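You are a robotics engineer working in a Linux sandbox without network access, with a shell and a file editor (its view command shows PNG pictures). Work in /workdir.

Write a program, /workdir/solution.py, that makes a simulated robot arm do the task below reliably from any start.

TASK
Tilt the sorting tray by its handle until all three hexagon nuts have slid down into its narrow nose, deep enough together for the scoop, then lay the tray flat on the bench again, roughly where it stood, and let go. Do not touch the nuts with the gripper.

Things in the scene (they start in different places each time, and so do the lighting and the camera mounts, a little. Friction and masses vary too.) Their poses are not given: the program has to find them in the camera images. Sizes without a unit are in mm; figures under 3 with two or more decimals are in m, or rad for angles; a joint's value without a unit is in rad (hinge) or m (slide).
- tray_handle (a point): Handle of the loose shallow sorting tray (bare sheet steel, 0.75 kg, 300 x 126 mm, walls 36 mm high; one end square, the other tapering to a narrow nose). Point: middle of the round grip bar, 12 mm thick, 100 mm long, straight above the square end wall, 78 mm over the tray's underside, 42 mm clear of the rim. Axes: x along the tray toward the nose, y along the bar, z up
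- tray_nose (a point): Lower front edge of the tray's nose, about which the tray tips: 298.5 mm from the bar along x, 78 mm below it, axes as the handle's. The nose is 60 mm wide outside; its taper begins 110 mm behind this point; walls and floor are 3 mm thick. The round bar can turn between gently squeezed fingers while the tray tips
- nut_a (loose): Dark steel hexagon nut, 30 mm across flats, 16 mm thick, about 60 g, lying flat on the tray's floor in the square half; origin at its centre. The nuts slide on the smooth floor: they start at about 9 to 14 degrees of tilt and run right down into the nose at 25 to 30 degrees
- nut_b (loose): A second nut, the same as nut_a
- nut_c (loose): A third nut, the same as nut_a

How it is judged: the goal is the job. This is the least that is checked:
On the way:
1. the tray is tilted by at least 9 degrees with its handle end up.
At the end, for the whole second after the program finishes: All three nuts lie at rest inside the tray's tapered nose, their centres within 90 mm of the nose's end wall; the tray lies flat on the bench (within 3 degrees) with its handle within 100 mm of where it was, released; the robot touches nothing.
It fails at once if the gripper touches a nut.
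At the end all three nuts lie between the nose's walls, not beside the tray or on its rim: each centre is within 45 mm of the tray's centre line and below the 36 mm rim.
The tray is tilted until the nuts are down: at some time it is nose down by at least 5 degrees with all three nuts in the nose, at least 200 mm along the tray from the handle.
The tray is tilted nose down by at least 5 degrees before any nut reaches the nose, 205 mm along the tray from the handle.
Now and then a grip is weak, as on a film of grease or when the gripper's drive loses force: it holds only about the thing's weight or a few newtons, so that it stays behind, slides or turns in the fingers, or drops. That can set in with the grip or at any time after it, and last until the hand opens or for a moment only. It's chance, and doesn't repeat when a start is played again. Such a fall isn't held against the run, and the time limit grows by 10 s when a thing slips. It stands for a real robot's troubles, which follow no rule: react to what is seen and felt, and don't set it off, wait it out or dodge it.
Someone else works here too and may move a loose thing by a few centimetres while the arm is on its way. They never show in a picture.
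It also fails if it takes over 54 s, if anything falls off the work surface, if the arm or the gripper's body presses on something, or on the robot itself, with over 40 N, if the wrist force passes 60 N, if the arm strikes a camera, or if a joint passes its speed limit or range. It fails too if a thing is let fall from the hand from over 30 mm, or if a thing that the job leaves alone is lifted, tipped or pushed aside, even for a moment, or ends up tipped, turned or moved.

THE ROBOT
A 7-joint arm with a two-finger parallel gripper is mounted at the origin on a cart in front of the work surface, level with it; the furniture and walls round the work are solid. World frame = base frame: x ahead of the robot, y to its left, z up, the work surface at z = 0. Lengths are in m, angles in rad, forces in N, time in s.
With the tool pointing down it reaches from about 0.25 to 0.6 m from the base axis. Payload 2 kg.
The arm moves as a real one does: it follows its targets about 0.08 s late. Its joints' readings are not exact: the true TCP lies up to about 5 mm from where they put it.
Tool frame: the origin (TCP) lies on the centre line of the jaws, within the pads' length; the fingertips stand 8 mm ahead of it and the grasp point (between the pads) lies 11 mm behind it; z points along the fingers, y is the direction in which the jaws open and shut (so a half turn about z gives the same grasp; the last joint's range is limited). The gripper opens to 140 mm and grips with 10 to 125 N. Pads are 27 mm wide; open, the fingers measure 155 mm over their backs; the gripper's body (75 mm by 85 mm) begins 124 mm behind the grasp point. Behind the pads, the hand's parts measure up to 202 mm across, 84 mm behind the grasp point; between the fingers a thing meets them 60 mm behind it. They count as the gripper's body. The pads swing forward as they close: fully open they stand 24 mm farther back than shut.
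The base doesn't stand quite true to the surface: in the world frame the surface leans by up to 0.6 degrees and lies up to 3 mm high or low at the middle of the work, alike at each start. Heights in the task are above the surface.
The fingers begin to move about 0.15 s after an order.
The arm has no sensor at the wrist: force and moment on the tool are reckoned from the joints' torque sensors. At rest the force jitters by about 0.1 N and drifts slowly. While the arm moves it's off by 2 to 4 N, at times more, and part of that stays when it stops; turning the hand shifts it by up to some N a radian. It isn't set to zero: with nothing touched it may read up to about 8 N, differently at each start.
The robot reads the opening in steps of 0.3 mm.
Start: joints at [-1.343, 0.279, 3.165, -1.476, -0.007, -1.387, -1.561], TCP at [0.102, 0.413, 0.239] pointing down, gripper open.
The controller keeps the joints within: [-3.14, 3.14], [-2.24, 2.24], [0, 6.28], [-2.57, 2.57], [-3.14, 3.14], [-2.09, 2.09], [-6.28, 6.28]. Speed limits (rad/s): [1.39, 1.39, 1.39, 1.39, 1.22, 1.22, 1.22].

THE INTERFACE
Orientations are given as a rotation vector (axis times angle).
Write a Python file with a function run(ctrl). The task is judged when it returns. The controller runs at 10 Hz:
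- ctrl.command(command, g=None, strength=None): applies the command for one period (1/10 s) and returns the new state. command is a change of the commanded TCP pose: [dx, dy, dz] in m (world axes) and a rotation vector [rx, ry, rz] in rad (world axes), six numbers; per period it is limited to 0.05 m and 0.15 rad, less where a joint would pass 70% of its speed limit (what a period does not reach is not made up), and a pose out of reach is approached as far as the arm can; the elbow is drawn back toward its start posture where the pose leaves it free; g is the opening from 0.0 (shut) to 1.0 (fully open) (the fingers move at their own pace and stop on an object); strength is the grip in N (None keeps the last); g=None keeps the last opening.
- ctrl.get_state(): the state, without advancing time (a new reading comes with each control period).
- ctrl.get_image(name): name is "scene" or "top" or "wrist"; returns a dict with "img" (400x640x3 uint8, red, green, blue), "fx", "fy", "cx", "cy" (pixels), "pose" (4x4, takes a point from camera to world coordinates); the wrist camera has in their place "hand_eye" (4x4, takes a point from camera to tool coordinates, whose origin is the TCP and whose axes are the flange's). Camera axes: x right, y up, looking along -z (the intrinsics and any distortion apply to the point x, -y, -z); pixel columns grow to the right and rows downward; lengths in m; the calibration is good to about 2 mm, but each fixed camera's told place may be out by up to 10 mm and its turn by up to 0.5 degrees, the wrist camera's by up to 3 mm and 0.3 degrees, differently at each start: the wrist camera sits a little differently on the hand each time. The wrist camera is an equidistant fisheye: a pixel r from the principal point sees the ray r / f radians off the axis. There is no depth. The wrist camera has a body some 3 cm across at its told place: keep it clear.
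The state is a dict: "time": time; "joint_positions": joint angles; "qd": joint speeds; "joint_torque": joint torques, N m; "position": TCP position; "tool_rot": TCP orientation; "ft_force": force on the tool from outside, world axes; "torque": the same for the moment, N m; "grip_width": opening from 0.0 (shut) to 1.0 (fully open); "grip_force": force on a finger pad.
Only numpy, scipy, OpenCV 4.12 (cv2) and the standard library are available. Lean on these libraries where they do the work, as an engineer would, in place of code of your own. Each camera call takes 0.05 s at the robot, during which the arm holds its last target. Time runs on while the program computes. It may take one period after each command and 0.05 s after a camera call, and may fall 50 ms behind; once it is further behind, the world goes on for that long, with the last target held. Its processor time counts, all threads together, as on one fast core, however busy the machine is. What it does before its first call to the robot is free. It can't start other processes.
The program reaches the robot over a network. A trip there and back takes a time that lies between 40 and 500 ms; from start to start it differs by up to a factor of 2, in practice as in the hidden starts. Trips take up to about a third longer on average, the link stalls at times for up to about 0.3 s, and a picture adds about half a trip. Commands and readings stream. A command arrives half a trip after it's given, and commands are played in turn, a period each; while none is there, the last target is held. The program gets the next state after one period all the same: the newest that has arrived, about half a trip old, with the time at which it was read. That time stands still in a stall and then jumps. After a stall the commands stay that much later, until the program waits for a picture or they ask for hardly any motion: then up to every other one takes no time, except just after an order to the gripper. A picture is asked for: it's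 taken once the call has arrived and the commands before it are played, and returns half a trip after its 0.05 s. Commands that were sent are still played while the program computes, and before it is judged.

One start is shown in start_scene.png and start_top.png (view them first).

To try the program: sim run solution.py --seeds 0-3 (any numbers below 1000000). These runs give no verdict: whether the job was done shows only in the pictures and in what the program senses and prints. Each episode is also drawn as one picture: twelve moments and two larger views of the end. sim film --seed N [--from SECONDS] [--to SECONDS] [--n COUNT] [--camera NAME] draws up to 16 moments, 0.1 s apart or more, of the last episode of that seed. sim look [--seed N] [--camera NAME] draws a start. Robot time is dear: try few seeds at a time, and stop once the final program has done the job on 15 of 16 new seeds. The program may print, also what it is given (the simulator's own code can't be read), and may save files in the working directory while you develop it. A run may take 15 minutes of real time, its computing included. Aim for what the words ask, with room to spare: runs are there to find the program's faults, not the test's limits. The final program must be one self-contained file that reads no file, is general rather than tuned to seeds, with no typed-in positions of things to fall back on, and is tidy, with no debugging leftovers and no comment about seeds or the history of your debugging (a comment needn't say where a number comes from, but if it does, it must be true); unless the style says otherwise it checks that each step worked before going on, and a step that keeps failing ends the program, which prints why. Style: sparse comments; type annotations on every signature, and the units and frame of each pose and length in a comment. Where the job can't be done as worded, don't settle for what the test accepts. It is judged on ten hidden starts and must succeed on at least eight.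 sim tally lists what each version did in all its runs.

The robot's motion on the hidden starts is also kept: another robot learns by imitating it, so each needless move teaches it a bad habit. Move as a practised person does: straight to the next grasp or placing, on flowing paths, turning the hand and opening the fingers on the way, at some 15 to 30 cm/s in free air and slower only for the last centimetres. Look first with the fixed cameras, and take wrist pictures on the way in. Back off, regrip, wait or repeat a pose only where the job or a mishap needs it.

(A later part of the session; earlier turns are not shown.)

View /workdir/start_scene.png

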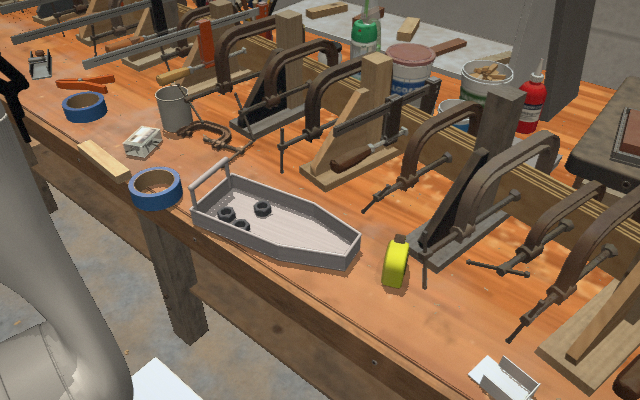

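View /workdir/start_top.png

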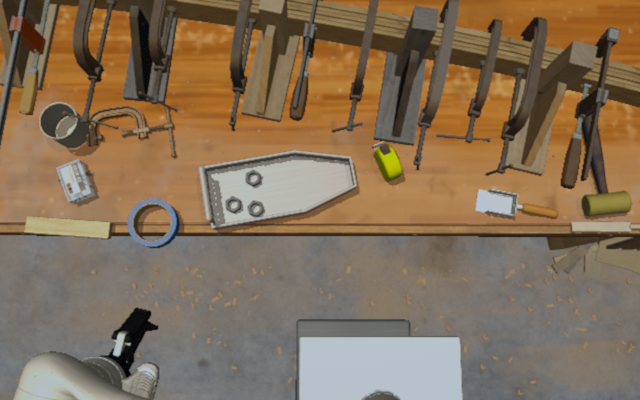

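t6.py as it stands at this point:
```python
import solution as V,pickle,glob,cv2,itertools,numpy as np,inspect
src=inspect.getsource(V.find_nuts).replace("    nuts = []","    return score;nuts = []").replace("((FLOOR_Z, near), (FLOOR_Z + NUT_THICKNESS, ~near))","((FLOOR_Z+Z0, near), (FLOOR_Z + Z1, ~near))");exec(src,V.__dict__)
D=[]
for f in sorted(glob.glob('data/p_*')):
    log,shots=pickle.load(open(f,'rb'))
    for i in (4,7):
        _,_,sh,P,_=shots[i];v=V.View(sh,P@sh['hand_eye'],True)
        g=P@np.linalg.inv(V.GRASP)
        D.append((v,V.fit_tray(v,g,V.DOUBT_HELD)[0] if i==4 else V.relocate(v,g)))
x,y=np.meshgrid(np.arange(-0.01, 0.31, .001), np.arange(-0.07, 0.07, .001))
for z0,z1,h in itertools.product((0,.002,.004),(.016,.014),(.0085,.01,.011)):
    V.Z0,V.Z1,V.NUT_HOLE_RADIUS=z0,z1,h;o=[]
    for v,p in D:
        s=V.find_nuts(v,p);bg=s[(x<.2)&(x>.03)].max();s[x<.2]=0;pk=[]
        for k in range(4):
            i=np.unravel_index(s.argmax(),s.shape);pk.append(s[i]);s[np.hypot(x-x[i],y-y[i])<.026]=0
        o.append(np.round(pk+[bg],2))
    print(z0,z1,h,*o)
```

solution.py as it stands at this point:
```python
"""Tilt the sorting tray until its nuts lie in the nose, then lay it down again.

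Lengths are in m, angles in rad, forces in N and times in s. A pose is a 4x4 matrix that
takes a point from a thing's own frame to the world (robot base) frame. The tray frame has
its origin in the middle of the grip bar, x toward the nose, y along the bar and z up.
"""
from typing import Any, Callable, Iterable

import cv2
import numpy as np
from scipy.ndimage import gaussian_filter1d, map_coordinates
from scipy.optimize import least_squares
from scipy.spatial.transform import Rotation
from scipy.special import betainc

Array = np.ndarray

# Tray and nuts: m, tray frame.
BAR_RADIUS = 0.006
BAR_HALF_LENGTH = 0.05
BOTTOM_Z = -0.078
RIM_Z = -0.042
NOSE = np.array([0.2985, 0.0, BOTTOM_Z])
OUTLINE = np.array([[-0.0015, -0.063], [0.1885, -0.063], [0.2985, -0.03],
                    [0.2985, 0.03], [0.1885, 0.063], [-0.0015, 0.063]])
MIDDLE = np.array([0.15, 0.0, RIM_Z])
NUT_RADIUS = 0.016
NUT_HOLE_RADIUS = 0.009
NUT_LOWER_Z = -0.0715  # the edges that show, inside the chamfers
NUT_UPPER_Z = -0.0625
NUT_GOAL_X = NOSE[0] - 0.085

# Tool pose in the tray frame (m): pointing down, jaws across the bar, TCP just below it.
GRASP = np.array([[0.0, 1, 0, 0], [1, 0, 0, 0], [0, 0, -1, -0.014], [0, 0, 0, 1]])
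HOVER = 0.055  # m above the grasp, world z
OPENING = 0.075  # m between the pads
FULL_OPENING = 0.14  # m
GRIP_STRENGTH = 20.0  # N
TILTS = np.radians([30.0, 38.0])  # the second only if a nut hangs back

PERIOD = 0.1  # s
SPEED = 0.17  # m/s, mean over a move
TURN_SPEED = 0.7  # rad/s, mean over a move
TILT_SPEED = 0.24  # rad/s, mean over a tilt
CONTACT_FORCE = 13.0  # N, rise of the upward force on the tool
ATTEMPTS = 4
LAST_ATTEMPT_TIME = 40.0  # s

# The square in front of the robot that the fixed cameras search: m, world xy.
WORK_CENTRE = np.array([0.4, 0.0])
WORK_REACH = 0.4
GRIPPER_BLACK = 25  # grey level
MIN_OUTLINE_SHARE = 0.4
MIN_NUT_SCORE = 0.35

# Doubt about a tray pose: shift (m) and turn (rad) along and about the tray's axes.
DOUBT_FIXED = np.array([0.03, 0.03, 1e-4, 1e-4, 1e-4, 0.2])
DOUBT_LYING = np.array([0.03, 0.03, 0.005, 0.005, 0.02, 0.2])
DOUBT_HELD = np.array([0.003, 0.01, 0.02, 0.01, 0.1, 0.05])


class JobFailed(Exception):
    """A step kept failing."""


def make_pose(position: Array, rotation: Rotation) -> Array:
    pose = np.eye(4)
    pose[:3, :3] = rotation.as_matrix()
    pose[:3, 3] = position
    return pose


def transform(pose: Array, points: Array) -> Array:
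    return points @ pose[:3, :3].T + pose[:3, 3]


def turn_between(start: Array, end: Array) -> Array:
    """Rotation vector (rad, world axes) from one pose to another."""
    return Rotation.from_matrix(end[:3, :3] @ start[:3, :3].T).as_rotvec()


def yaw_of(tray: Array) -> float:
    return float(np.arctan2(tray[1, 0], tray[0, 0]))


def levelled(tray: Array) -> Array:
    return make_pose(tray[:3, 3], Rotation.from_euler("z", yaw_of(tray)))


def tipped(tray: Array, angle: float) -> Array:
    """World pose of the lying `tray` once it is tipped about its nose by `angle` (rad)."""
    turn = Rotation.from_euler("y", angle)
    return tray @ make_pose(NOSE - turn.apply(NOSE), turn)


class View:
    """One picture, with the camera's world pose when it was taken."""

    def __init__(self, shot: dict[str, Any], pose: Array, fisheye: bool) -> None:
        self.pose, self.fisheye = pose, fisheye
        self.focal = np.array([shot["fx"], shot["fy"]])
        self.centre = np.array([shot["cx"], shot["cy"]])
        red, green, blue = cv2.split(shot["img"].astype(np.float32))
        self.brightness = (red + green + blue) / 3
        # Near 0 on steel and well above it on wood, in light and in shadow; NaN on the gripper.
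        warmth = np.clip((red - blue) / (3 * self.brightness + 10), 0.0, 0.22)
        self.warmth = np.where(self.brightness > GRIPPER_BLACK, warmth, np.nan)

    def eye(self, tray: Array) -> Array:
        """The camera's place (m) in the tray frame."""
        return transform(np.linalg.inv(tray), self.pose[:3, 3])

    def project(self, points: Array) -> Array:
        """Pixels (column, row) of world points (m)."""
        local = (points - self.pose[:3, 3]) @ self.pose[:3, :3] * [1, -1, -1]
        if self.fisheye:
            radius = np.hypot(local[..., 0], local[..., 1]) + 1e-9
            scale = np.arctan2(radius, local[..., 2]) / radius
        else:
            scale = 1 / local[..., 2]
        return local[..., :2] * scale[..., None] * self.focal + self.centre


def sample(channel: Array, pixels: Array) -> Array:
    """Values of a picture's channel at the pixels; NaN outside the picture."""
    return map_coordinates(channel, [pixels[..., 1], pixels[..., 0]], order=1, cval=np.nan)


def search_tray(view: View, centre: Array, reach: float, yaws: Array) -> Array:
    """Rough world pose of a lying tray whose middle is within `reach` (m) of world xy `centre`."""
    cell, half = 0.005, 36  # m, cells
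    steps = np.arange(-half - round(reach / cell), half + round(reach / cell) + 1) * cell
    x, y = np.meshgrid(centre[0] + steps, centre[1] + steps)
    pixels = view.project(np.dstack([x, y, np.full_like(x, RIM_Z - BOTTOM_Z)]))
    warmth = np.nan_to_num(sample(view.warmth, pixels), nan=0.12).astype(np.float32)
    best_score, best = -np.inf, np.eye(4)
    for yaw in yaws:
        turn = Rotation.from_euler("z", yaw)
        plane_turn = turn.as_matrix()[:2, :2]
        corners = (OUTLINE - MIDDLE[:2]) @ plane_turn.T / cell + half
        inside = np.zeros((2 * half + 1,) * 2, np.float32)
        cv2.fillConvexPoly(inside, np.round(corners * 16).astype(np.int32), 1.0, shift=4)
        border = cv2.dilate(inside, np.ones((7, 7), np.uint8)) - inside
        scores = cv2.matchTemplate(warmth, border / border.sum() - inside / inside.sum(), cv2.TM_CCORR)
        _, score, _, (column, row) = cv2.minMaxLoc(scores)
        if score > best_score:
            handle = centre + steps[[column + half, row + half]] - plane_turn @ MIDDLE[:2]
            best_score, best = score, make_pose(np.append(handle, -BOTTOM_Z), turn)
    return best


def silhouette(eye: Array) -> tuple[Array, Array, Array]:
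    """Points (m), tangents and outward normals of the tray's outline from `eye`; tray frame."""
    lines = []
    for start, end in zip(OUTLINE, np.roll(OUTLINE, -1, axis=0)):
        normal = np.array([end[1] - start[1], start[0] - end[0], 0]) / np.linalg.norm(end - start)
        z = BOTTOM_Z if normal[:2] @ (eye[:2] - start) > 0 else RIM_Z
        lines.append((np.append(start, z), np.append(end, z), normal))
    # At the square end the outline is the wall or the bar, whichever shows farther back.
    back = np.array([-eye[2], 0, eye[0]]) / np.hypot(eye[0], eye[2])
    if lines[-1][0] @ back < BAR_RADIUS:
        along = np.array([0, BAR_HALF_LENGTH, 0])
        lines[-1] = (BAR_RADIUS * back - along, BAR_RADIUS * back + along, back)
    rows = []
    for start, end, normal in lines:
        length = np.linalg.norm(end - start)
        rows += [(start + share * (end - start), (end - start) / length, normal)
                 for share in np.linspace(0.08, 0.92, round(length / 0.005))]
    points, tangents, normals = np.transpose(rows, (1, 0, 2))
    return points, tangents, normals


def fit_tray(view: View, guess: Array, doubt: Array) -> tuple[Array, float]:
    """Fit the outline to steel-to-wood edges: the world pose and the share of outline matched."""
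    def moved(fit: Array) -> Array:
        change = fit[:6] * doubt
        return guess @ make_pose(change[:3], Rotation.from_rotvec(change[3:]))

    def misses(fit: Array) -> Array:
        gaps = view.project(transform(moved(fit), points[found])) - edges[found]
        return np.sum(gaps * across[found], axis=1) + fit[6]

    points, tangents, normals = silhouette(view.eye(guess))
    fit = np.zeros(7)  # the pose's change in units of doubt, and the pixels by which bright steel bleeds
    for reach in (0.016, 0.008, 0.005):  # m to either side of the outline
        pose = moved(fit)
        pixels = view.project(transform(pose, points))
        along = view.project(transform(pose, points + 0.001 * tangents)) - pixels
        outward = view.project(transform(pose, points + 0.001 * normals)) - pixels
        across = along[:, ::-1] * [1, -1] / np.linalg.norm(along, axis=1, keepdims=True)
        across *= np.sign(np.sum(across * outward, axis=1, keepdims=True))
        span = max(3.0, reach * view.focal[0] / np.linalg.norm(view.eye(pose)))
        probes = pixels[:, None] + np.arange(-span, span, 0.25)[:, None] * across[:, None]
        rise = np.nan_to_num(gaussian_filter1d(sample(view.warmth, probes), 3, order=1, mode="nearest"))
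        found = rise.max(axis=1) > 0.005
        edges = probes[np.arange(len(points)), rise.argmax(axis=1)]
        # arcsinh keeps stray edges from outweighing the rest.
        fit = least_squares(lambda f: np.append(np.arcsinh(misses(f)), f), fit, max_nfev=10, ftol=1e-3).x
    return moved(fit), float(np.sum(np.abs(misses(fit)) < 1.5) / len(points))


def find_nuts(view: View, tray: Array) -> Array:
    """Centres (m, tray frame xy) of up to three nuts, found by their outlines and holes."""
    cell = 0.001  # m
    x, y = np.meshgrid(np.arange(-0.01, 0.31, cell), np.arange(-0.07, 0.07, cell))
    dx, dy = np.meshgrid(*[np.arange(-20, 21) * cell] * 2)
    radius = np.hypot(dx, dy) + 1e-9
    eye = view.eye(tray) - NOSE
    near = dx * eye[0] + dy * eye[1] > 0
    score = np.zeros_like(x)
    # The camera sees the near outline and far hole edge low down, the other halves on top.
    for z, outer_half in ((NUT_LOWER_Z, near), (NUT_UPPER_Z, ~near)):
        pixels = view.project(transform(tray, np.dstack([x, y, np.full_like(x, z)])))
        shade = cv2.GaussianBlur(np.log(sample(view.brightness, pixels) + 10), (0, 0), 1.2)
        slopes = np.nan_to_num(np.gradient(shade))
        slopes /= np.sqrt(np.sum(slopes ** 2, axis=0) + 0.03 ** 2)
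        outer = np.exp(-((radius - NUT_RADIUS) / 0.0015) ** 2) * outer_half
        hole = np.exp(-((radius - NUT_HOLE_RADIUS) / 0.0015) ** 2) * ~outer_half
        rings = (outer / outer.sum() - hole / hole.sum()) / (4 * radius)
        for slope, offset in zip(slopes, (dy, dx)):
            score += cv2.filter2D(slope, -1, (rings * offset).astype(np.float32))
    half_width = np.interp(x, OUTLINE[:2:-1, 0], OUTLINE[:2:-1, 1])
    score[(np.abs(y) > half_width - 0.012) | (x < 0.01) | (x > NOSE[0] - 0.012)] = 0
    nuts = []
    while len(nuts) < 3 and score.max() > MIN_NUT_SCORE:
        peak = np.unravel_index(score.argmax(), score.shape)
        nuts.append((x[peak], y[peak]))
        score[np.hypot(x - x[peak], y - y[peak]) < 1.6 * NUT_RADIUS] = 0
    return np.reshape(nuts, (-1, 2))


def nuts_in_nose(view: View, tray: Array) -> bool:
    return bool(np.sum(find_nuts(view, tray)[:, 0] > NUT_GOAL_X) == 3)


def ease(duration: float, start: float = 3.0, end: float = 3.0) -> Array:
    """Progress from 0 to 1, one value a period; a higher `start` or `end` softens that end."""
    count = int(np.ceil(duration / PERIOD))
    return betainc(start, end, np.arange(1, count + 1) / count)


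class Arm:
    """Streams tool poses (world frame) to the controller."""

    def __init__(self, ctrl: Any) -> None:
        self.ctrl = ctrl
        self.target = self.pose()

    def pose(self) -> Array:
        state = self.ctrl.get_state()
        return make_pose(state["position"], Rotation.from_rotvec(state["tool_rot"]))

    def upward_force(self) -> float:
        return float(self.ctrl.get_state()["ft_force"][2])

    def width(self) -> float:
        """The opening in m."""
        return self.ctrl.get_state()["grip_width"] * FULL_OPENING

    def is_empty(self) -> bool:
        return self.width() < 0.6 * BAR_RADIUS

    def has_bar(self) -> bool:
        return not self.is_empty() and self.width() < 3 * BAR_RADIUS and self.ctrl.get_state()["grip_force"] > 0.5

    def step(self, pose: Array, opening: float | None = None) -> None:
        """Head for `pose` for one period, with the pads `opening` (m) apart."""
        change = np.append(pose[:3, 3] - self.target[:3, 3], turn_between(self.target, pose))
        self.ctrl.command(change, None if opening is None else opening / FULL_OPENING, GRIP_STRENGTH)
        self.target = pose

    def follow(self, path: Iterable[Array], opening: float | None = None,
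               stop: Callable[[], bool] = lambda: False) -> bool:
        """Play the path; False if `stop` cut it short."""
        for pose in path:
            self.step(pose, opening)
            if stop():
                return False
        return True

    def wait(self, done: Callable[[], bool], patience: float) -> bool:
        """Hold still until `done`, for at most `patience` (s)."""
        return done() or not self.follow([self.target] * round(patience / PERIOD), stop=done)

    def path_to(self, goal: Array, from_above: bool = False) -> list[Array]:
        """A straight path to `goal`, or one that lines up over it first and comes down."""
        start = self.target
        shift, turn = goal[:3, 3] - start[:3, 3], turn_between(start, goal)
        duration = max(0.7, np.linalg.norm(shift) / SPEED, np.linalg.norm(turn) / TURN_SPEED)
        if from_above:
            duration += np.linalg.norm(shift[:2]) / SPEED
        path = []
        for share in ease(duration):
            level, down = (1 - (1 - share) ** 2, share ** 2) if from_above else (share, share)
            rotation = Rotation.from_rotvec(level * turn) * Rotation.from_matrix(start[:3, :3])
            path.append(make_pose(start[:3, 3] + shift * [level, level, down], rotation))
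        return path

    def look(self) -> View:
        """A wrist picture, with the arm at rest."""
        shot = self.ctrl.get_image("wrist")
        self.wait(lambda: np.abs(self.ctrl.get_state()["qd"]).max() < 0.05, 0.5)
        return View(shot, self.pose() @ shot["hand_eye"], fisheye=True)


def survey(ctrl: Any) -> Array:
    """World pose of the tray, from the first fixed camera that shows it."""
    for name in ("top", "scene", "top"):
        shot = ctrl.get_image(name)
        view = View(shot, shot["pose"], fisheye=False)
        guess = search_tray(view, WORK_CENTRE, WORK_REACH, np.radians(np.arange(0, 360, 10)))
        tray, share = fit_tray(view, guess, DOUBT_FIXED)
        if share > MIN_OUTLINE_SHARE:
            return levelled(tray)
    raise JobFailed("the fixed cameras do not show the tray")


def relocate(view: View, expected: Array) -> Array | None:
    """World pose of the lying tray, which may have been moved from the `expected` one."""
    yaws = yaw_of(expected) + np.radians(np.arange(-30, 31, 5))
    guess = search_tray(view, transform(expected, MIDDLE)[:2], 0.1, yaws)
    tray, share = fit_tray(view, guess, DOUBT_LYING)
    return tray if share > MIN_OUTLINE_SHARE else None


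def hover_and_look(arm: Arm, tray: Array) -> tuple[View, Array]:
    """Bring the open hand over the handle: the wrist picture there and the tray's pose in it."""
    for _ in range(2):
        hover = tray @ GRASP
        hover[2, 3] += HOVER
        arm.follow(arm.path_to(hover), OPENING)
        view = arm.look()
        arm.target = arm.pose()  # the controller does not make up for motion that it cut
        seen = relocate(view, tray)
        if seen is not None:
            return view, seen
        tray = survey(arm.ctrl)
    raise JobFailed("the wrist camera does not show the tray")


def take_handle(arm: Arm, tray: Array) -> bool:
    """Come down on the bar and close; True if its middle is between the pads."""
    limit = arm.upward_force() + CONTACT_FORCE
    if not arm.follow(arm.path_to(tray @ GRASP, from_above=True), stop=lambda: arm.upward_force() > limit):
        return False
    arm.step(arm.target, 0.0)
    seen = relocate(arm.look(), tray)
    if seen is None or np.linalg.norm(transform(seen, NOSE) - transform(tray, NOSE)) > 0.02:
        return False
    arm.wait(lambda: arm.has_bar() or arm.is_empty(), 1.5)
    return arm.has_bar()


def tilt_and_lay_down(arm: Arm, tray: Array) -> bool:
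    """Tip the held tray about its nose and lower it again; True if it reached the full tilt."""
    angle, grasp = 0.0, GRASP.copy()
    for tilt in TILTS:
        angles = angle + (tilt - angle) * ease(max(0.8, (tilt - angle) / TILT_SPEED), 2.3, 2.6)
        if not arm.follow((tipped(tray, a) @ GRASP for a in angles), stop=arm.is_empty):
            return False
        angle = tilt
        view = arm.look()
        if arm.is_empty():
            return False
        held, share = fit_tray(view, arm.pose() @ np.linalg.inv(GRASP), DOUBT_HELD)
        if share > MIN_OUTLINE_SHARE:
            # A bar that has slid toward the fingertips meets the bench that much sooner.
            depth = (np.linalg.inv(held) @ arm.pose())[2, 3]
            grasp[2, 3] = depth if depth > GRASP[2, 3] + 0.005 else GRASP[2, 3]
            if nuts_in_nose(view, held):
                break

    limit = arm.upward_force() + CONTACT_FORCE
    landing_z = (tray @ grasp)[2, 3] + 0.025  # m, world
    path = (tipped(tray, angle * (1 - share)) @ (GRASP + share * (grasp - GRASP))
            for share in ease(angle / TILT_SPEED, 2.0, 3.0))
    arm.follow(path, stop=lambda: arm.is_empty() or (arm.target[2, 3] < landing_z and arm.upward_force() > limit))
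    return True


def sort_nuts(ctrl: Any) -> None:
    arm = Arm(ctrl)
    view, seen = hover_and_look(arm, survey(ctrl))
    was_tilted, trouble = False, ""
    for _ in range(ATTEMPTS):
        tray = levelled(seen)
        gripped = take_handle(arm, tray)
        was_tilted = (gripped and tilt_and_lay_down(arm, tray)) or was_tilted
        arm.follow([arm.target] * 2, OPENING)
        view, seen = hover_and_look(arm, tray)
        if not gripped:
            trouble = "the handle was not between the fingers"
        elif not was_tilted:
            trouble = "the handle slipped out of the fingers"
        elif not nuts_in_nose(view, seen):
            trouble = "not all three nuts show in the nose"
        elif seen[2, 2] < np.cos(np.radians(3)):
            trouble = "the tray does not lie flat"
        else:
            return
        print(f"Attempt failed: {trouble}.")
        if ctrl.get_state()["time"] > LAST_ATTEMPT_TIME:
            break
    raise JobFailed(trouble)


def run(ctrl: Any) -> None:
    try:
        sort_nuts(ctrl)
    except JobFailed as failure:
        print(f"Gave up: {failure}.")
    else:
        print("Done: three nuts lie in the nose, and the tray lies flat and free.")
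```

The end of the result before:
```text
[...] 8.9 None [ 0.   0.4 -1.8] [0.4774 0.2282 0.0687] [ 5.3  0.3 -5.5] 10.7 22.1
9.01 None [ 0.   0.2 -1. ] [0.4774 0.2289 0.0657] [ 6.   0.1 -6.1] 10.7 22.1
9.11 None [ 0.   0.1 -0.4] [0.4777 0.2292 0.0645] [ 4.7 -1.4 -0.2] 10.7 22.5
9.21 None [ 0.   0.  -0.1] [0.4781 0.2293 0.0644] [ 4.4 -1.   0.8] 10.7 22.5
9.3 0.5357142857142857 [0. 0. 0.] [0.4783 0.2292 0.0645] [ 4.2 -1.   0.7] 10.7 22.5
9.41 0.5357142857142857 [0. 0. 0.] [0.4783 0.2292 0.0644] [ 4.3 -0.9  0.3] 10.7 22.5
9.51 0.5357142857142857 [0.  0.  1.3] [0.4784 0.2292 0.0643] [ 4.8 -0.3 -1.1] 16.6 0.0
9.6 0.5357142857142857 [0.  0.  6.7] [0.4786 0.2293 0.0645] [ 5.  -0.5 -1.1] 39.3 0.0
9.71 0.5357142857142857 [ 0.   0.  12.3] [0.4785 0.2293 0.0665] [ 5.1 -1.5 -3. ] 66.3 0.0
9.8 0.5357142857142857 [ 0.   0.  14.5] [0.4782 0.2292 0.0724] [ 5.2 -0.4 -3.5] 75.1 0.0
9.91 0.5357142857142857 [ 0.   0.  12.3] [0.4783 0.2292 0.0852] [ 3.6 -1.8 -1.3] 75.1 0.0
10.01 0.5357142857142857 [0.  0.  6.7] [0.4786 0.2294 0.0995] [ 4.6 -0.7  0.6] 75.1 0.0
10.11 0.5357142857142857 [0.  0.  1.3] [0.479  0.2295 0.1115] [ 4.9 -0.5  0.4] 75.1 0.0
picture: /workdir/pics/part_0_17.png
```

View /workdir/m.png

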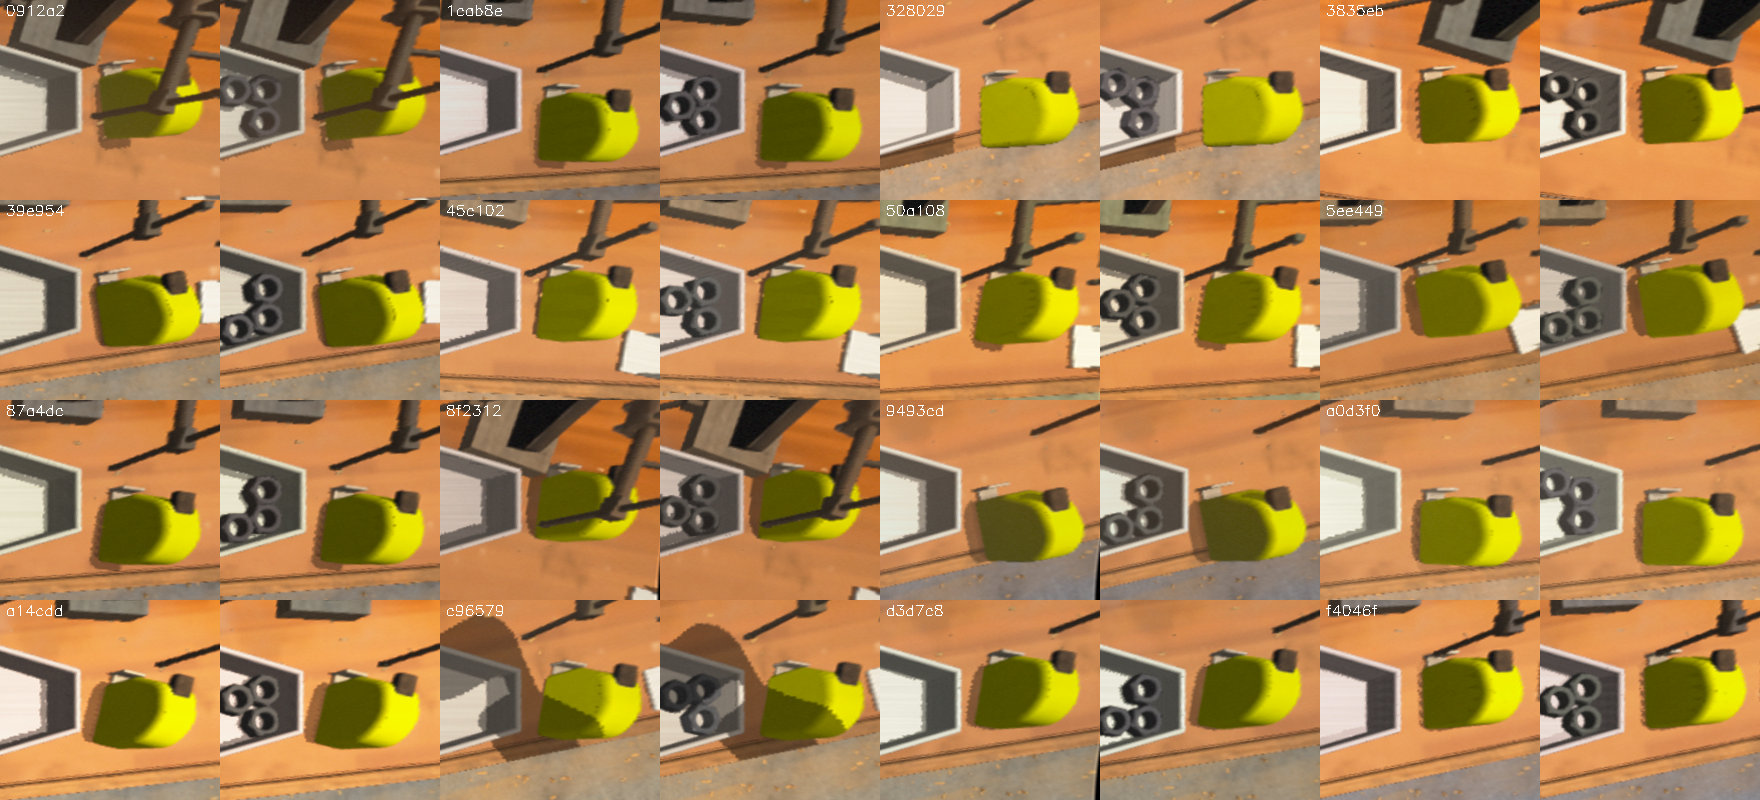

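```bash
cd /workdir; python3 - <<'E'
s=open('solution.py').read()
s=s.replace('''class View:''','''def drawn_back(tray: Array, angle: float, room: float) -> Array:
    """The lying `tray`, moved back so that tipping by `angle` takes its rim at most `room` (m) ahead."""
    distance = max(0.0, (RIM_Z - BOTTOM_Z) * np.sin(angle) - room)
    return tray @ make_pose(np.array([-distance, 0, 0]), Rotation.identity())


class View:''',1)
a=s.index("def tilt_and_lay_down");b=s.index("def run(")
s=s[:a]+'''def tip_up(arm: Arm, tray: Array, room: float) -> tuple[float, Array | None]:
    """Tip the held tray until the nuts are down, keeping its nose off whatever stands ahead.

    Returns the tilt (rad) that was reached and the tool's pose in the tray frame, None if it fell.
    """
    angle, grasp = 0.0, GRASP.copy()
    for tilt in TILTS:
        angles = angle + (tilt - angle) * ease(max(0.8, (tilt - angle) / TILT_SPEED), 2.3, 2.6)
        if not arm.follow((tipped(drawn_back(tray, a, room), a) @ GRASP for a in angles), stop=arm.is_empty):
            return angle, None
        angle = tilt
        view = arm.look()
        held, share = fit_tray(view, arm.pose() @ np.linalg.inv(GRASP), DOUBT_HELD)
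        if arm.is_empty() or (share < MIN_OUTLINE_SHARE and not arm.has_bar()):
            return angle, None
        if share > MIN_OUTLINE_SHARE:
            # A bar that has slid toward the fingertips comes down that much sooner.
            tool_z = (np.linalg.inv(held) @ arm.pose())[2, 3]
            grasp[2, 3] = tool_z if tool_z > GRASP[2, 3] + 0.005 else GRASP[2, 3]
            if nuts_in_nose(view, held):
                break
    return angle, grasp


def lay_down(arm: Arm, tray: Array, angle: float, grasp: Array) -> None:
    """Lower the tray from `angle` (rad) to the world pose `tray`, until it lands or slips out."""
    limit = arm.upward_force() + CONTACT_FORCE
    landing_z = (tray @ grasp)[2, 3] + 0.025  # m, world
    path = (tipped(tray, angle * (1 - share)) @ (GRASP + share * (grasp - GRASP))
            for share in ease(angle / TILT_SPEED, 2.0, 3.0))
    arm.follow(path, stop=lambda: arm.is_empty() or (arm.target[2, 3] < landing_z and arm.upward_force() > limit))


def sort_nuts(ctrl: Any) -> None:
    arm = Arm(ctrl)
    view, seen = hover_and_look(arm, survey(ctrl))
    first_nose = transform(seen, NOSE)
    was_tilted, trouble = False, ""
    for _ in range(ATTEMPTS):
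        tray = levelled(seen)
        gripped = take_handle(arm, tray)
        if gripped:
            room = max(0.0, (first_nose - transform(seen, NOSE)) @ tray[:3, 0])
            angle, grasp = tip_up(arm, tray, room)
            was_tilted = was_tilted or angle > 0
            tray = drawn_back(tray, angle, room)
            if grasp is not None:
                lay_down(arm, tray, angle, grasp)
        arm.follow([arm.target] * 2, OPENING)  # the pads come off the bar before the hand rises
        view, seen = hover_and_look(arm, tray)
        if not gripped:
            trouble = "the handle was not between the fingers"
        elif not was_tilted:
            trouble = "the handle slipped out of the fingers"
        elif not nuts_in_nose(view, seen):
            trouble = "not all three nuts show in the nose"
        elif seen[2, 2] < np.cos(np.radians(3)):
            trouble = "the tray does not lie flat"
        else:
            return
        print(f"Attempt failed: {trouble}.")
        if ctrl.get_state()["time"] > LAST_ATTEMPT_TIME:
            break
    raise JobFailed(trouble)


'''+s[b:]
open('solution.py','w').write(s)
E
cat solution.py wrap.txt > dev.py; sim run dev.py --seeds 17 | grep -v drawn
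# fault A: first look 45 mm / 12 deg off (as if the tray were moved); fault B: fingers let go mid-tilt
cat > fa.txt <<'E'
_sv=survey
def survey(c): return _sv(c)@make_pose(np.array([.035,-.03,0]),Rotation.from_euler('z',.2))
E
cat > fb.txt <<'E'
_cmd=P.command; N=[0]
def cmd(s,c,g=None,st=None):
    S=s.c.get_state()
    if N[0]==0 and S['grip_force']>5 and COND: N[0]=1
    if 1<=N[0]<=3:
        g=0.13 if N[0]<3 else 0.; N[0]+=1; print('inject',S['time'])
    return _cmd(s,c,g,st)
P.command=cmd
E
(cat dev.py fa.txt; sed "s/COND/S['position'][2]>.12/" fb.txt) > devA.py; sim run devA.py --seeds 14 | grep -v drawn
(cat dev.py; sed "s/COND/S['position'][2]<.17 and c[2]<0/" fb.txt) > devB.py; sim run devB.py --seeds 8
```

```text
seed 17: ran (11.75 s, 0.12 s of it while the program computed)
  peaks (forces smoothed over 0.04 s; joint_speed as a share of its limit): {'wrist_N': 6.35, 'joint_speed': 0.48}
  printed:
    0.2 fit [475. 236.  78.] [-93.9   0.   -0. ] 1.0 d [ 4. 15. -0.]
    3.0 fit [479. 229.  78.] [-94.1   0.1  -0. ] 0.83 d [ 1. -1.  0.]
    4.1 fit [479. 229.  80.] [-93.9   0.3   0.1] 0.84 d [0. 0. 2.]
    7.0 fit [473. 165. 216.] [-94.4  29.9  -0.1] 0.75 d [ 1. -0.  2.]
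       nuts [[278.0, -20.0], [248.0, 1.0], [277.0, 14.0]]
    10.3 fit [479. 244.  80.] [-94.4   0.2   0. ] 0.84 d [ 3. -1.  2.]
       nuts [[248.0, 1.0], [277.0, -20.0], [276.0, 14.0]]
    Done: three nuts lie in the nose, and the tray lies flat and free.
    id 50a108
1 run
seed 14: ran (34.58 s, 0.33 s of it while the program computed)
  peaks (forces smoothed over 0.04 s; joint_speed as a share of its limit): {'wrist_N': 5.57, 'joint_speed': 0.7}
  printed:
    0.1 fit [446. 267.  78.] [-79.3  -0.    0. ] 1.0 d [1. 2. 0.]
    2.6 fit [445. 257.  76.] [-80.1  -0.6   0.3] 0.86 d [ 4.  6. -2.]
    3.9 fit [445. 256.  78.] [-79.6  -0.1   0. ] 0.86 d [ 1. -1. -0.]
    inject 5.2833
    inject 5.3917
    inject 5.4917
    7.1 fit [445. 252.  76.] [-80.1  -0.4   0. ] 0.85 d [ 5. -1. -2.]
    Attempt failed: the handle slipped out of the fingers.
    8.1 fit [445. 252.  77.] [-80.1  -0.2   0. ] 0.87 d [-0.  1. -1.]
    10.8 fit [455. 188. 214.] [-80.2  29.4   0.1] 0.81 d [ 0. -0.  1.]
       nuts [[276.0, 18.0], [278.0, -20.0], [18.0, -20.0]]
    11.8 fit [461. 160. 243.] [-80.3  37.4   0.1] 0.81 d [ 0. -0.  2.]
       nuts [[278.0, -20.0], [277.0, 17.0], [28.0, -21.0]]
    15.8 fit [441. 271.  79.] [-80.4   0.    0. ] 0.86 d [ 2. -1.  1.]
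       nuts [[276.0, -19.0], [275.0, 18.0]]
    Attempt failed: not all three nuts show in the nose.
    16.9 fit [441. 272.  78.] [-80.4  -0.1   0. ] 0.86 d [ 5.  0. -0.]
    19.6 fit [454. 194. 215.] [-80.3  29.7   0.1] 0.82 d [ 0.  1. -1.]
       nuts [[278.0, -20.0], [277.0, 18.0], [18.0, -22.0]]
    20.6 fit [459. 165. 245.] [-80.4  37.8   0. ] 0.82 d [0. 1. 2.]
       nuts [[276.0, 18.0], [278.0, -20.0], [28.0, -21.0]]
    24.5 fit [439. 276.  80.] [-80.6   0.    0. ] 0.86 d [ 1. -0.  2.]
       nuts [[276.0, -19.0], [275.0, 18.0], [49.0, 50.0]]
    Attempt failed: not all three nuts show in the nose.
    25.6 fit [440. 277.  79.] [-80.6  -0.    0.1] 0.86 d [4. 0. 1.]
    28.3 fit [453. 198. 215.] [-80.5  29.9   0. ] 0.81 d [ 0.  1. -1.]
       nuts [[276.0, 18.0], [278.0, -20.0], [19.0, -21.0]]
    29.3 fit [458. 167. 245.] [-80.5  37.9   0.1] 0.81 d [0. 1. 1.]
       nuts [[278.0, -20.0], [276.0, 18.0], [29.0, -20.0]]
    33.2 fit [439. 276.  80.] [-80.7   0.    0. ] 0.86 d [ 1. -0.  2.]
       nuts [[275.0, 18.0], [276.0, -19.0], [48.0, 50.0]]
    Attempt failed: not all three nuts show in the nose.
    Gave up: not all three nuts show in the nose.
    id 8f2312
1 run
seed 8: ran (10.52 s, 0.18 s of it while the program computed)
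  peaks (forces smoothed over 0.04 s; joint_speed as a share of its limit): {'wrist_N': 15.34, 'joint_speed': 0.45}
  printed:
    0.2 fit [437. 340.  78.] [-81.9  -0.    0. ] 1.0 d [4. 8. 0.]
    2.7 fit [432. 343.  78.] [-81.9   0.3   0. ] 0.84 d [ 3. -0. -0.]
    3.8 fit [432. 343.  80.] [-81.8   0.5   0. ] 0.84 d [ 5. -1.  2.]
    6.5 fit [440. 279. 214.] [-82.1  29.6  -0.1] 0.76 d [ 2. -0.  1.]
       nuts [[247.0, 23.0], [276.0, -15.0], [276.0, 15.0]]
    inject 7.3417
    inject 7.4417
    inject 7.5417
    9.1 fit [435. 332.  80.] [-82.6   0.3   0.1] 0.85 d [-2.  1.  2.]
       nuts [[245.0, 22.0], [274.0, -15.0], [274.0, 15.0]]
    Done: three nuts lie in the nose, and the tray lies flat and free.
    id 3835eb
seed 8 drawn, picture: /workdir/pics/film_27_8.png
1 run
```

```bash
cd /workdir; python3 - <<'E'
import pickle,cv2,numpy as np,dbg,solution as V
L,S=pickle.load(open('data/r_8f2312.pkl','rb'))
a=[dbg.draw(V,s['shot']['img'],V.View(s['shot'],s['pose'],True),s['tray'],2)[200:620,40:800] for s in [S[i] for i in (1,3,4,5,6,7)]]
cv2.imwrite('m.png',np.vstack([np.hstack(a[i:i+2]) for i in (0,2,4)]))
E
sim film --seed 14 --from 5.0 --to 6.5 --n 16
```

View /workdir/m.png

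```text
picture: /workdir/pics/part_1_14.png
```

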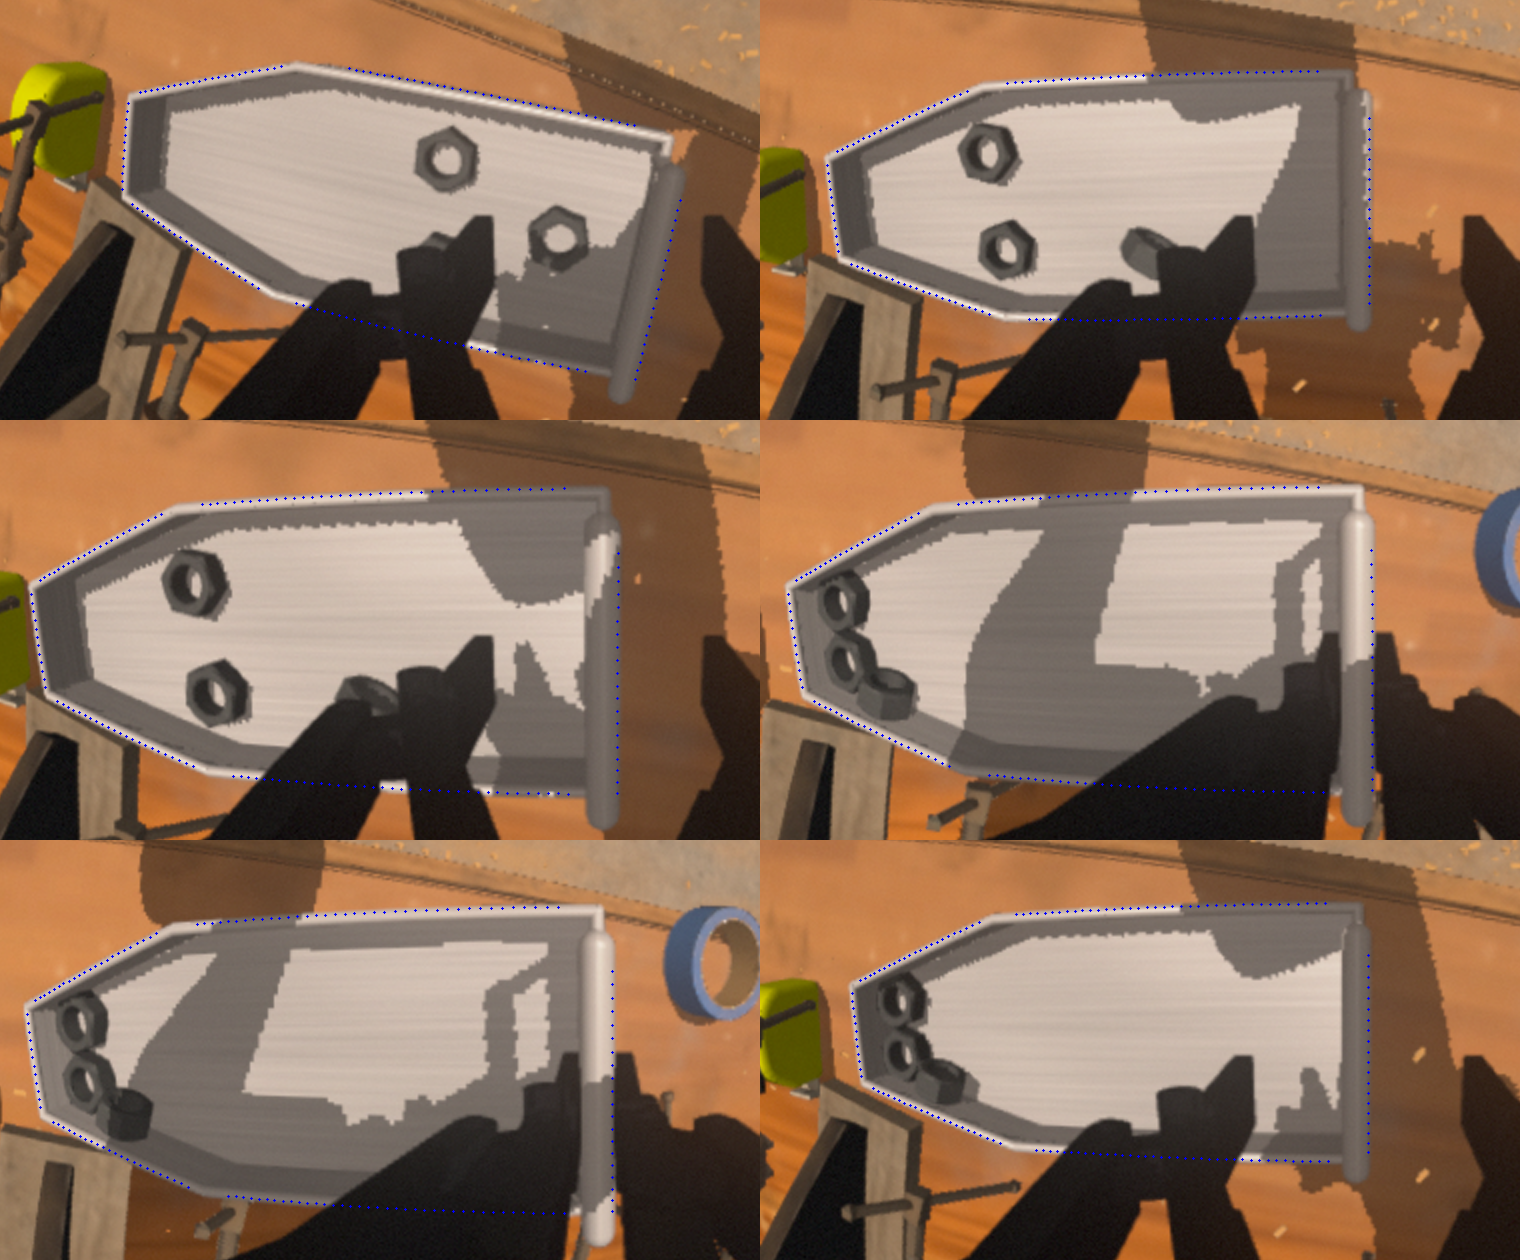

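```bash
cd /workdir; cat > t8.py <<'E'
import solution as V,pickle,glob,numpy as np,inspect
src=inspect.getsource(V.find_nuts).replace("    nuts = []","    return score;nuts = []");exec(src,V.__dict__)
x,y=np.meshgrid(np.arange(-0.01, 0.31, .001), np.arange(-0.07, 0.07, .001))
def peaks(s,n):
    pk=[]
    for k in range(n):
        i=np.unravel_index(s.argmax(),s.shape);pk.append(s[i]);s[np.hypot(x-x[i],y-y[i])<.026]=0
    return np.round(pk,2)
for f in sorted(glob.glob('data/r_*')):
    L,S=pickle.load(open(f,'rb'));o=[]
    for k,e in enumerate(S[:8]):
        if k==1 or e['nuts'] is not None:
            s=V.find_nuts(V.View(e['shot'],e['pose'],True),e['tray'])
            o+=[peaks(s,4)] if k==1 else [peaks(s*(x>.2135),4),peaks(s*(x<.2135)*(x>.03),1),peaks(s*(x<=.03),1)]
    print(f[7:13],*o)
L,S=pickle.load(open('data/r_8f2312.pkl','rb'))
lim=np.array([1.39]*4+[1.22]*3)
for c,g,s in L:
    r=np.abs(s['qd'])/lim
    if r.max()>.52:print(round(s['time'],1),r.round(2),s['joint_positions'].round(2))
E
python3 t8.py
```

```text
0912a2 [0.93 0.84 0.81 0.35] [0.68 0.67 0.45 0.28] [0.21] [0.44] [0.77 0.7  0.56 0.29] [0.28] [0.23]
1cab8e [0.94 0.86 0.85 0.3 ] [0.62 0.58 0.53 0.41] [0.32] [0.46] [0.72 0.57 0.49 0.41] [0.4] [0.28]
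328029 [0.9  0.88 0.61 0.31] [0.57 0.47 0.43 0.25] [0.35] [0.3] [0.73 0.57 0.51 0.26] [0.37] [0.33]
3835eb [0.96 0.95 0.66 0.4 ] [0.69 0.68 0.57 0.33] [0.49] [0.4] [0.67 0.66 0.52 0.36] [0.36] [0.3]
39e954 [0.95 0.91 0.84 0.35] [0.74 0.66 0.47 0.28] [0.36] [0.43] [0.75 0.64 0.51 0.29] [0.41] [0.31]
45c102 [0.94 0.94 0.83 0.38] [0.68 0.58 0.56 0.27] [0.42] [0.43] [0.8  0.66 0.53 0.29] [0.33] [0.13]
50a108 [0.94 0.91 0.82 0.36] [0.66 0.65 0.54 0.34] [0.3] [0.31] [0.74 0.68 0.49 0.36] [0.38] [0.31]
5ee449 [0.93 0.93 0.4  0.3 ] [0.69 0.63 0.5  0.29] [0.39] [0.45] [0.77 0.65 0.53 0.31] [0.35] [0.21]
87a4dc [0.94 0.93 0.33 0.29] [0.74 0.67 0.51 0.43] [0.3] [0.41] [0.8  0.62 0.54 0.41] [0.27] [0.26]
8f2312 [0.91 0.85 0.29 0.29] [0.69 0.68 0.3  0.28] [0.32] [0.44] [0.66 0.63 0.32 0.3 ] [0.3] [0.37] [0.71 0.7  0.3  0.25] [0.34] [0.25]
9493cd [0.94 0.93 0.4  0.28] [0.69 0.62 0.52 0.27] [0.28] [0.26] [0.76 0.63 0.52 0.37] [0.27] [0.29]
a0d3f0 [0.94 0.84 0.76 0.36] [0.71 0.63 0.52 0.29] [0.33] [0.49] [0.71 0.68 0.52 0.39] [0.25] [0.26]
a14cdd [0.95 0.92 0.4  0.31] [0.72 0.61 0.5  0.3 ] [0.42] [0.46] [0.8  0.63 0.51 0.31] [0.44] [0.26]
c96579 [0.89 0.83 0.8  0.45] [0.62 0.46 0.45 0.22] [0.39] [0.29] [0.83 0.67 0.57 0.3 ] [0.37] [0.44]
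d3d7c8 [0.95 0.92 0.84 0.33] [0.78 0.68 0.53 0.28] [0.39] [0.45] [0.87 0.65 0.53 0.29] [0.47] [0.27]
f4046f [0.93 0.93 0.63 0.31] [0.67 0.65 0.51 0.3 ] [0.36] [0.33] [0.74 0.66 0.48 0.33] [0.29] [0.31]
6.5 [0.57 0.   0.1  0.02 0.52 0.28 0.67] [-0.13  0.48  3.11 -1.48 -0.39 -1.22 -1.42]
6.6 [0.58 0.05 0.12 0.02 0.53 0.21 0.7 ] [-0.21  0.48  3.12 -1.48 -0.33 -1.19 -1.5 ]
6.7 [0.57 0.1  0.14 0.05 0.53 0.14 0.7 ] [-0.29  0.49  3.14 -1.48 -0.26 -1.17 -1.58]
6.8 [0.5  0.12 0.12 0.07 0.46 0.08 0.62] [-0.36  0.51  3.16 -1.47 -0.2  -1.15 -1.67]
```

```bash
cd /workdir; python3 - <<'E'
s=open('solution.py').read()
def rep(a,b):
    global s
    assert a in s,a
    s=s.replace(a,b)
rep("MIN_NUT_SCORE = 0.35\n","MIN_CROWDED_NUT_SCORE = 0.38  # nuts in the nose hide parts of each other\nMIN_LONE_NUT_SCORE = 0.56\n")
rep('''"""Centres (m, tray frame xy) of up to three nuts, found by their outlines and holes."""''','''"""Centres (m, tray frame xy) of the nuts that lie flat, found by their outlines and holes."""''')
rep('''    nuts = []
    while len(nuts) < 3 and score.max() > MIN_NUT_SCORE:
''','''    score[score < np.where(x > NUT_GOAL_X, MIN_CROWDED_NUT_SCORE, MIN_LONE_NUT_SCORE)] = 0
    nuts = []
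    while len(nuts) < 3 and score.max() > 0:
''')
rep('''def nuts_in_nose(view: View, tray: Array) -> bool:
    return bool(np.sum(find_nuts(view, tray)[:, 0] > NUT_GOAL_X) == 3)
''','''def count_nuts(view: View, tray: Array) -> tuple[int, int]:
    """How many nuts show deep in the nose, and how many short of it."""
    down = find_nuts(view, tray)[:, 0] > NUT_GOAL_X
    return int(np.sum(down)), int(np.sum(~down))
''')
rep("            if nuts_in_nose(view, held):","            if count_nuts(view, held) == (3, 0):")
rep("the second only if a nut hangs back","the second only if a nut is missing from the nose")
rep('''def sort_nuts(ctrl: Any) -> None:
''','''def sort_nuts(ctrl: Any) -> int:
    """Do the job; returns how many nuts the last picture shows in the nose."""
''')
rep('''        if not gripped:
            trouble''','''        down, lagging = count_nuts(view, seen)
        if not gripped:
            trouble''')
rep('''        elif not nuts_in_nose(view, seen):
            trouble = "not all three nuts show in the nose"''','''        elif lagging or not down:
            trouble = "the nuts are not all in the nose"''')
rep('''        else:
            return
        print''','''        else:
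            return down
        print''')
rep('''        sort_nuts(ctrl)
    except JobFailed as failure:
        print(f"Gave up: {failure}.")
    else:
        print("Done: three nuts lie in the nose, and the tray lies flat and free.")''','''        down = sort_nuts(ctrl)
    except JobFailed as failure:
        print(f"Gave up: {failure}.")
        return
    print(f"Done: the tray lies flat and free; {down} nuts show in the nose and none short of it.")
    if down < 3:
        print("Not every nut was recognised: one that stands on its edge or has left the tray does not show.")''')
rep("TURN_SPEED = 0.7  # rad/s, mean over a move","TURN_SPEEDS = np.array([0.3, 0.3, 0.7])  # rad/s about the world axes, mean over a move")
rep("np.linalg.norm(turn) / TURN_SPEED)","np.linalg.norm(turn / TURN_SPEEDS))")
open('solution.py','w').write(s)
E
cat solution.py wrap.txt > dev.py
(cat dev.py fa.txt; sed "s/COND/S['position'][2]>.12/" fb.txt) > devA.py; sim run devA.py --seeds 14 | grep -v drawn
(cat dev.py; sed "s/COND/S['position'][2]>.17/" fb.txt) > devB.py; sim run devB.py --seeds 20 | grep -v drawn
# tray "moved" after the hover picture, and a bar held 12 mm nearer the fingertips
cat dev.py > devC.py; cat >> devC.py <<'E'
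_hl=hover_and_look;K=[0]
def hover_and_look(a,t):
    v,s=_hl(a,t);K[0]+=1
    return v,(s@make_pose(np.array([.005,.028,0]),Rotation.identity()) if K[0]==1 else s)
_cmd=P.command; N=[0]
def cmd(s,c,g=None,st=None):
    S=s.c.get_state()
    if N[0]==0 and K[0]==2 and S['grip_width']<.6 and g==0.:
        N[0]=1
        for i in range(3): _cmd(s,[0,0,.004,0,0,0])
    return _cmd(s,c,g,st)
P.command=cmd
E
sim run devC.py --seeds 21| grep -v drawn
```

```text
seed 14: ran (21.42 s, 0.35 s of it while the program computed)
  peaks (forces smoothed over 0.04 s; joint_speed as a share of its limit): {'wrist_N': 8.0, 'joint_speed': 0.54}
  printed:
    0.1 fit [446. 267.  78.] [-79.3  -0.    0. ] 1.0 d [1. 2. 0.]
    2.6 fit [445. 257.  76.] [-80.1  -0.6   0.3] 0.86 d [ 4.  6. -2.]
    3.9 fit [445. 256.  78.] [-79.6  -0.1   0. ] 0.86 d [ 1. -1. -0.]
    inject 5.2833
    inject 5.3917
    inject 5.4917
    8.0 fit [445. 252.  78.] [-80.1  -0.    0. ] 0.86 d [ 0. -1.  0.]
       nuts [[191.0, 31.0], [197.0, -24.0]]
    Attempt failed: the handle slipped out of the fingers.
    9.1 fit [445. 252.  78.] [-80.1  -0.2   0. ] 0.87 d [-0.  0. -0.]
    11.3 fit [445. 250.  77.] [-80.   -0.4   0. ] 0.86 d [ 2. -0. -1.]
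       nuts [[191.0, 31.0], [197.0, -25.0]]
    Attempt failed: the handle slipped out of the fingers.
    12.5 fit [445. 250.  78.] [-80.   -0.2   0. ] 0.85 d [ 4. -0. -0.]
    15.1 fit [456. 186. 214.] [-80.2  29.6  -0. ] 0.82 d [0. 0. 1.]
       nuts [[278.0, -20.0], [277.0, 18.0]]
    16.1 fit [461. 158. 243.] [-80.2  37.4  -0. ] 0.81 d [0. 0. 2.]
       nuts [[278.0, -20.0], [277.0, 18.0]]
    20.0 fit [441. 269.  80.] [-80.3   0.    0. ] 0.86 d [ 2. -1.  2.]
       nuts [[276.0, -19.0], [275.0, 18.0]]
    Done: the tray lies flat and free; 2 nuts show in the nose and none short of it.
    Not every nut was recognised: one that stands on its edge or has left the tray does not show.
    id 8f2312
1 run
seed 20: ran (20.26 s, 0.33 s of it while the program computed)
  peaks (forces smoothed over 0.04 s; joint_speed as a share of its limit): {'wrist_N': 11.31, 'joint_speed': 0.6}
  printed:
    0.1 fit [452. 263.  78.] [-89.3  -0.    0. ] 1.0 d [7. 2. 0.]
    2.8 fit [450. 272.  79.] [-89.4   0.1   0. ] 0.85 d [ 6. -2.  1.]
    3.9 fit [450. 272.  80.] [-89.3   0.2   0. ] 0.86 d [5. 0. 2.]
    inject 5.8083
    inject 5.9
    inject 6.0083
    8.6 fit [449. 265.  79.] [-89.6  -0.1   0. ] 0.85 d [ 1. -1.  1.]
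       nuts [[242.0, -22.0], [274.0, 18.0], [275.0, -14.0]]
    Attempt failed: the handle slipped out of the fingers.
    9.7 fit [449. 266.  80.] [-89.5   0.1   0.1] 0.85 d [5. 0. 2.]
    11.8 fit [448. 263.  80.] [-89.4  -0.2   0. ] 0.85 d [ 2. -1.  2.]
       nuts [[241.0, -22.0], [273.0, 17.0], [274.0, -14.0]]
    Attempt failed: the handle slipped out of the fingers.
    12.9 fit [449. 264.  80.] [-89.4   0.1   0.1] 0.86 d [5. 1. 2.]
    15.5 fit [448. 199. 217.] [-89.6  29.8  -0. ] 0.75 d [1. 0. 1.]
       nuts [[245.0, -23.0], [274.0, 19.0], [275.0, -16.0]]
    18.9 fit [448. 279.  80.] [-89.8  -0.1   0. ] 0.85 d [ 3. -0.  2.]
       nuts [[246.0, -21.0], [276.0, 17.0], [276.0, -14.0]]
    Done: the tray lies flat and free; 3 nuts show in the nose and none short of it.
    id 58da02
1 run
seed 21: ran (14.21 s, 0.19 s of it while the program computed)
  peaks (forces smoothed over 0.04 s; joint_speed as a share of its limit): {'wrist_N': 6.2, 'joint_speed': 0.47}
  printed:
    0.1 fit [514. 298.  78.] [-101.9   -0.     0. ] 1.0 d [3. 9. 0.]
    3.0 fit [497. 290.  80.] [-101.7    0.5    0. ] 0.85 d [ 4. -1.  2.]
    4.2 fit [498. 290.  81.] [-101.7    0.4    0. ] 0.87 d [5. 0. 3.]
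    5.2 fit [496. 285.  80.] [-101.9    0.3    0. ] 0.92 d [ 4. -1.  2.]
       nuts [[114.0, -35.0], [112.0, 31.0], [37.0, 31.0]]
    Attempt failed: the handle was not between the fingers.
    6.8 fit [497. 285.  81.] [-101.8    0.4    0. ] 0.84 d [0. 0. 3.]
    9.5 fit [484. 229. 217.] [-101.9   30.3   -0.1] 0.75 d [  1.   0. -12.]
       nuts [[277.0, -21.0], [245.0, 20.0], [279.0, 10.0]]
    12.8 fit [498. 304.  80.] [-101.5    0.4    0. ] 0.83 d [ 4. -1.  2.]
       nuts [[243.0, 20.0], [274.0, -20.0], [274.0, 13.0]]
    Done: the tray lies flat and free; 3 nuts show in the nose and none short of it.
    id b1726d
1 run
```

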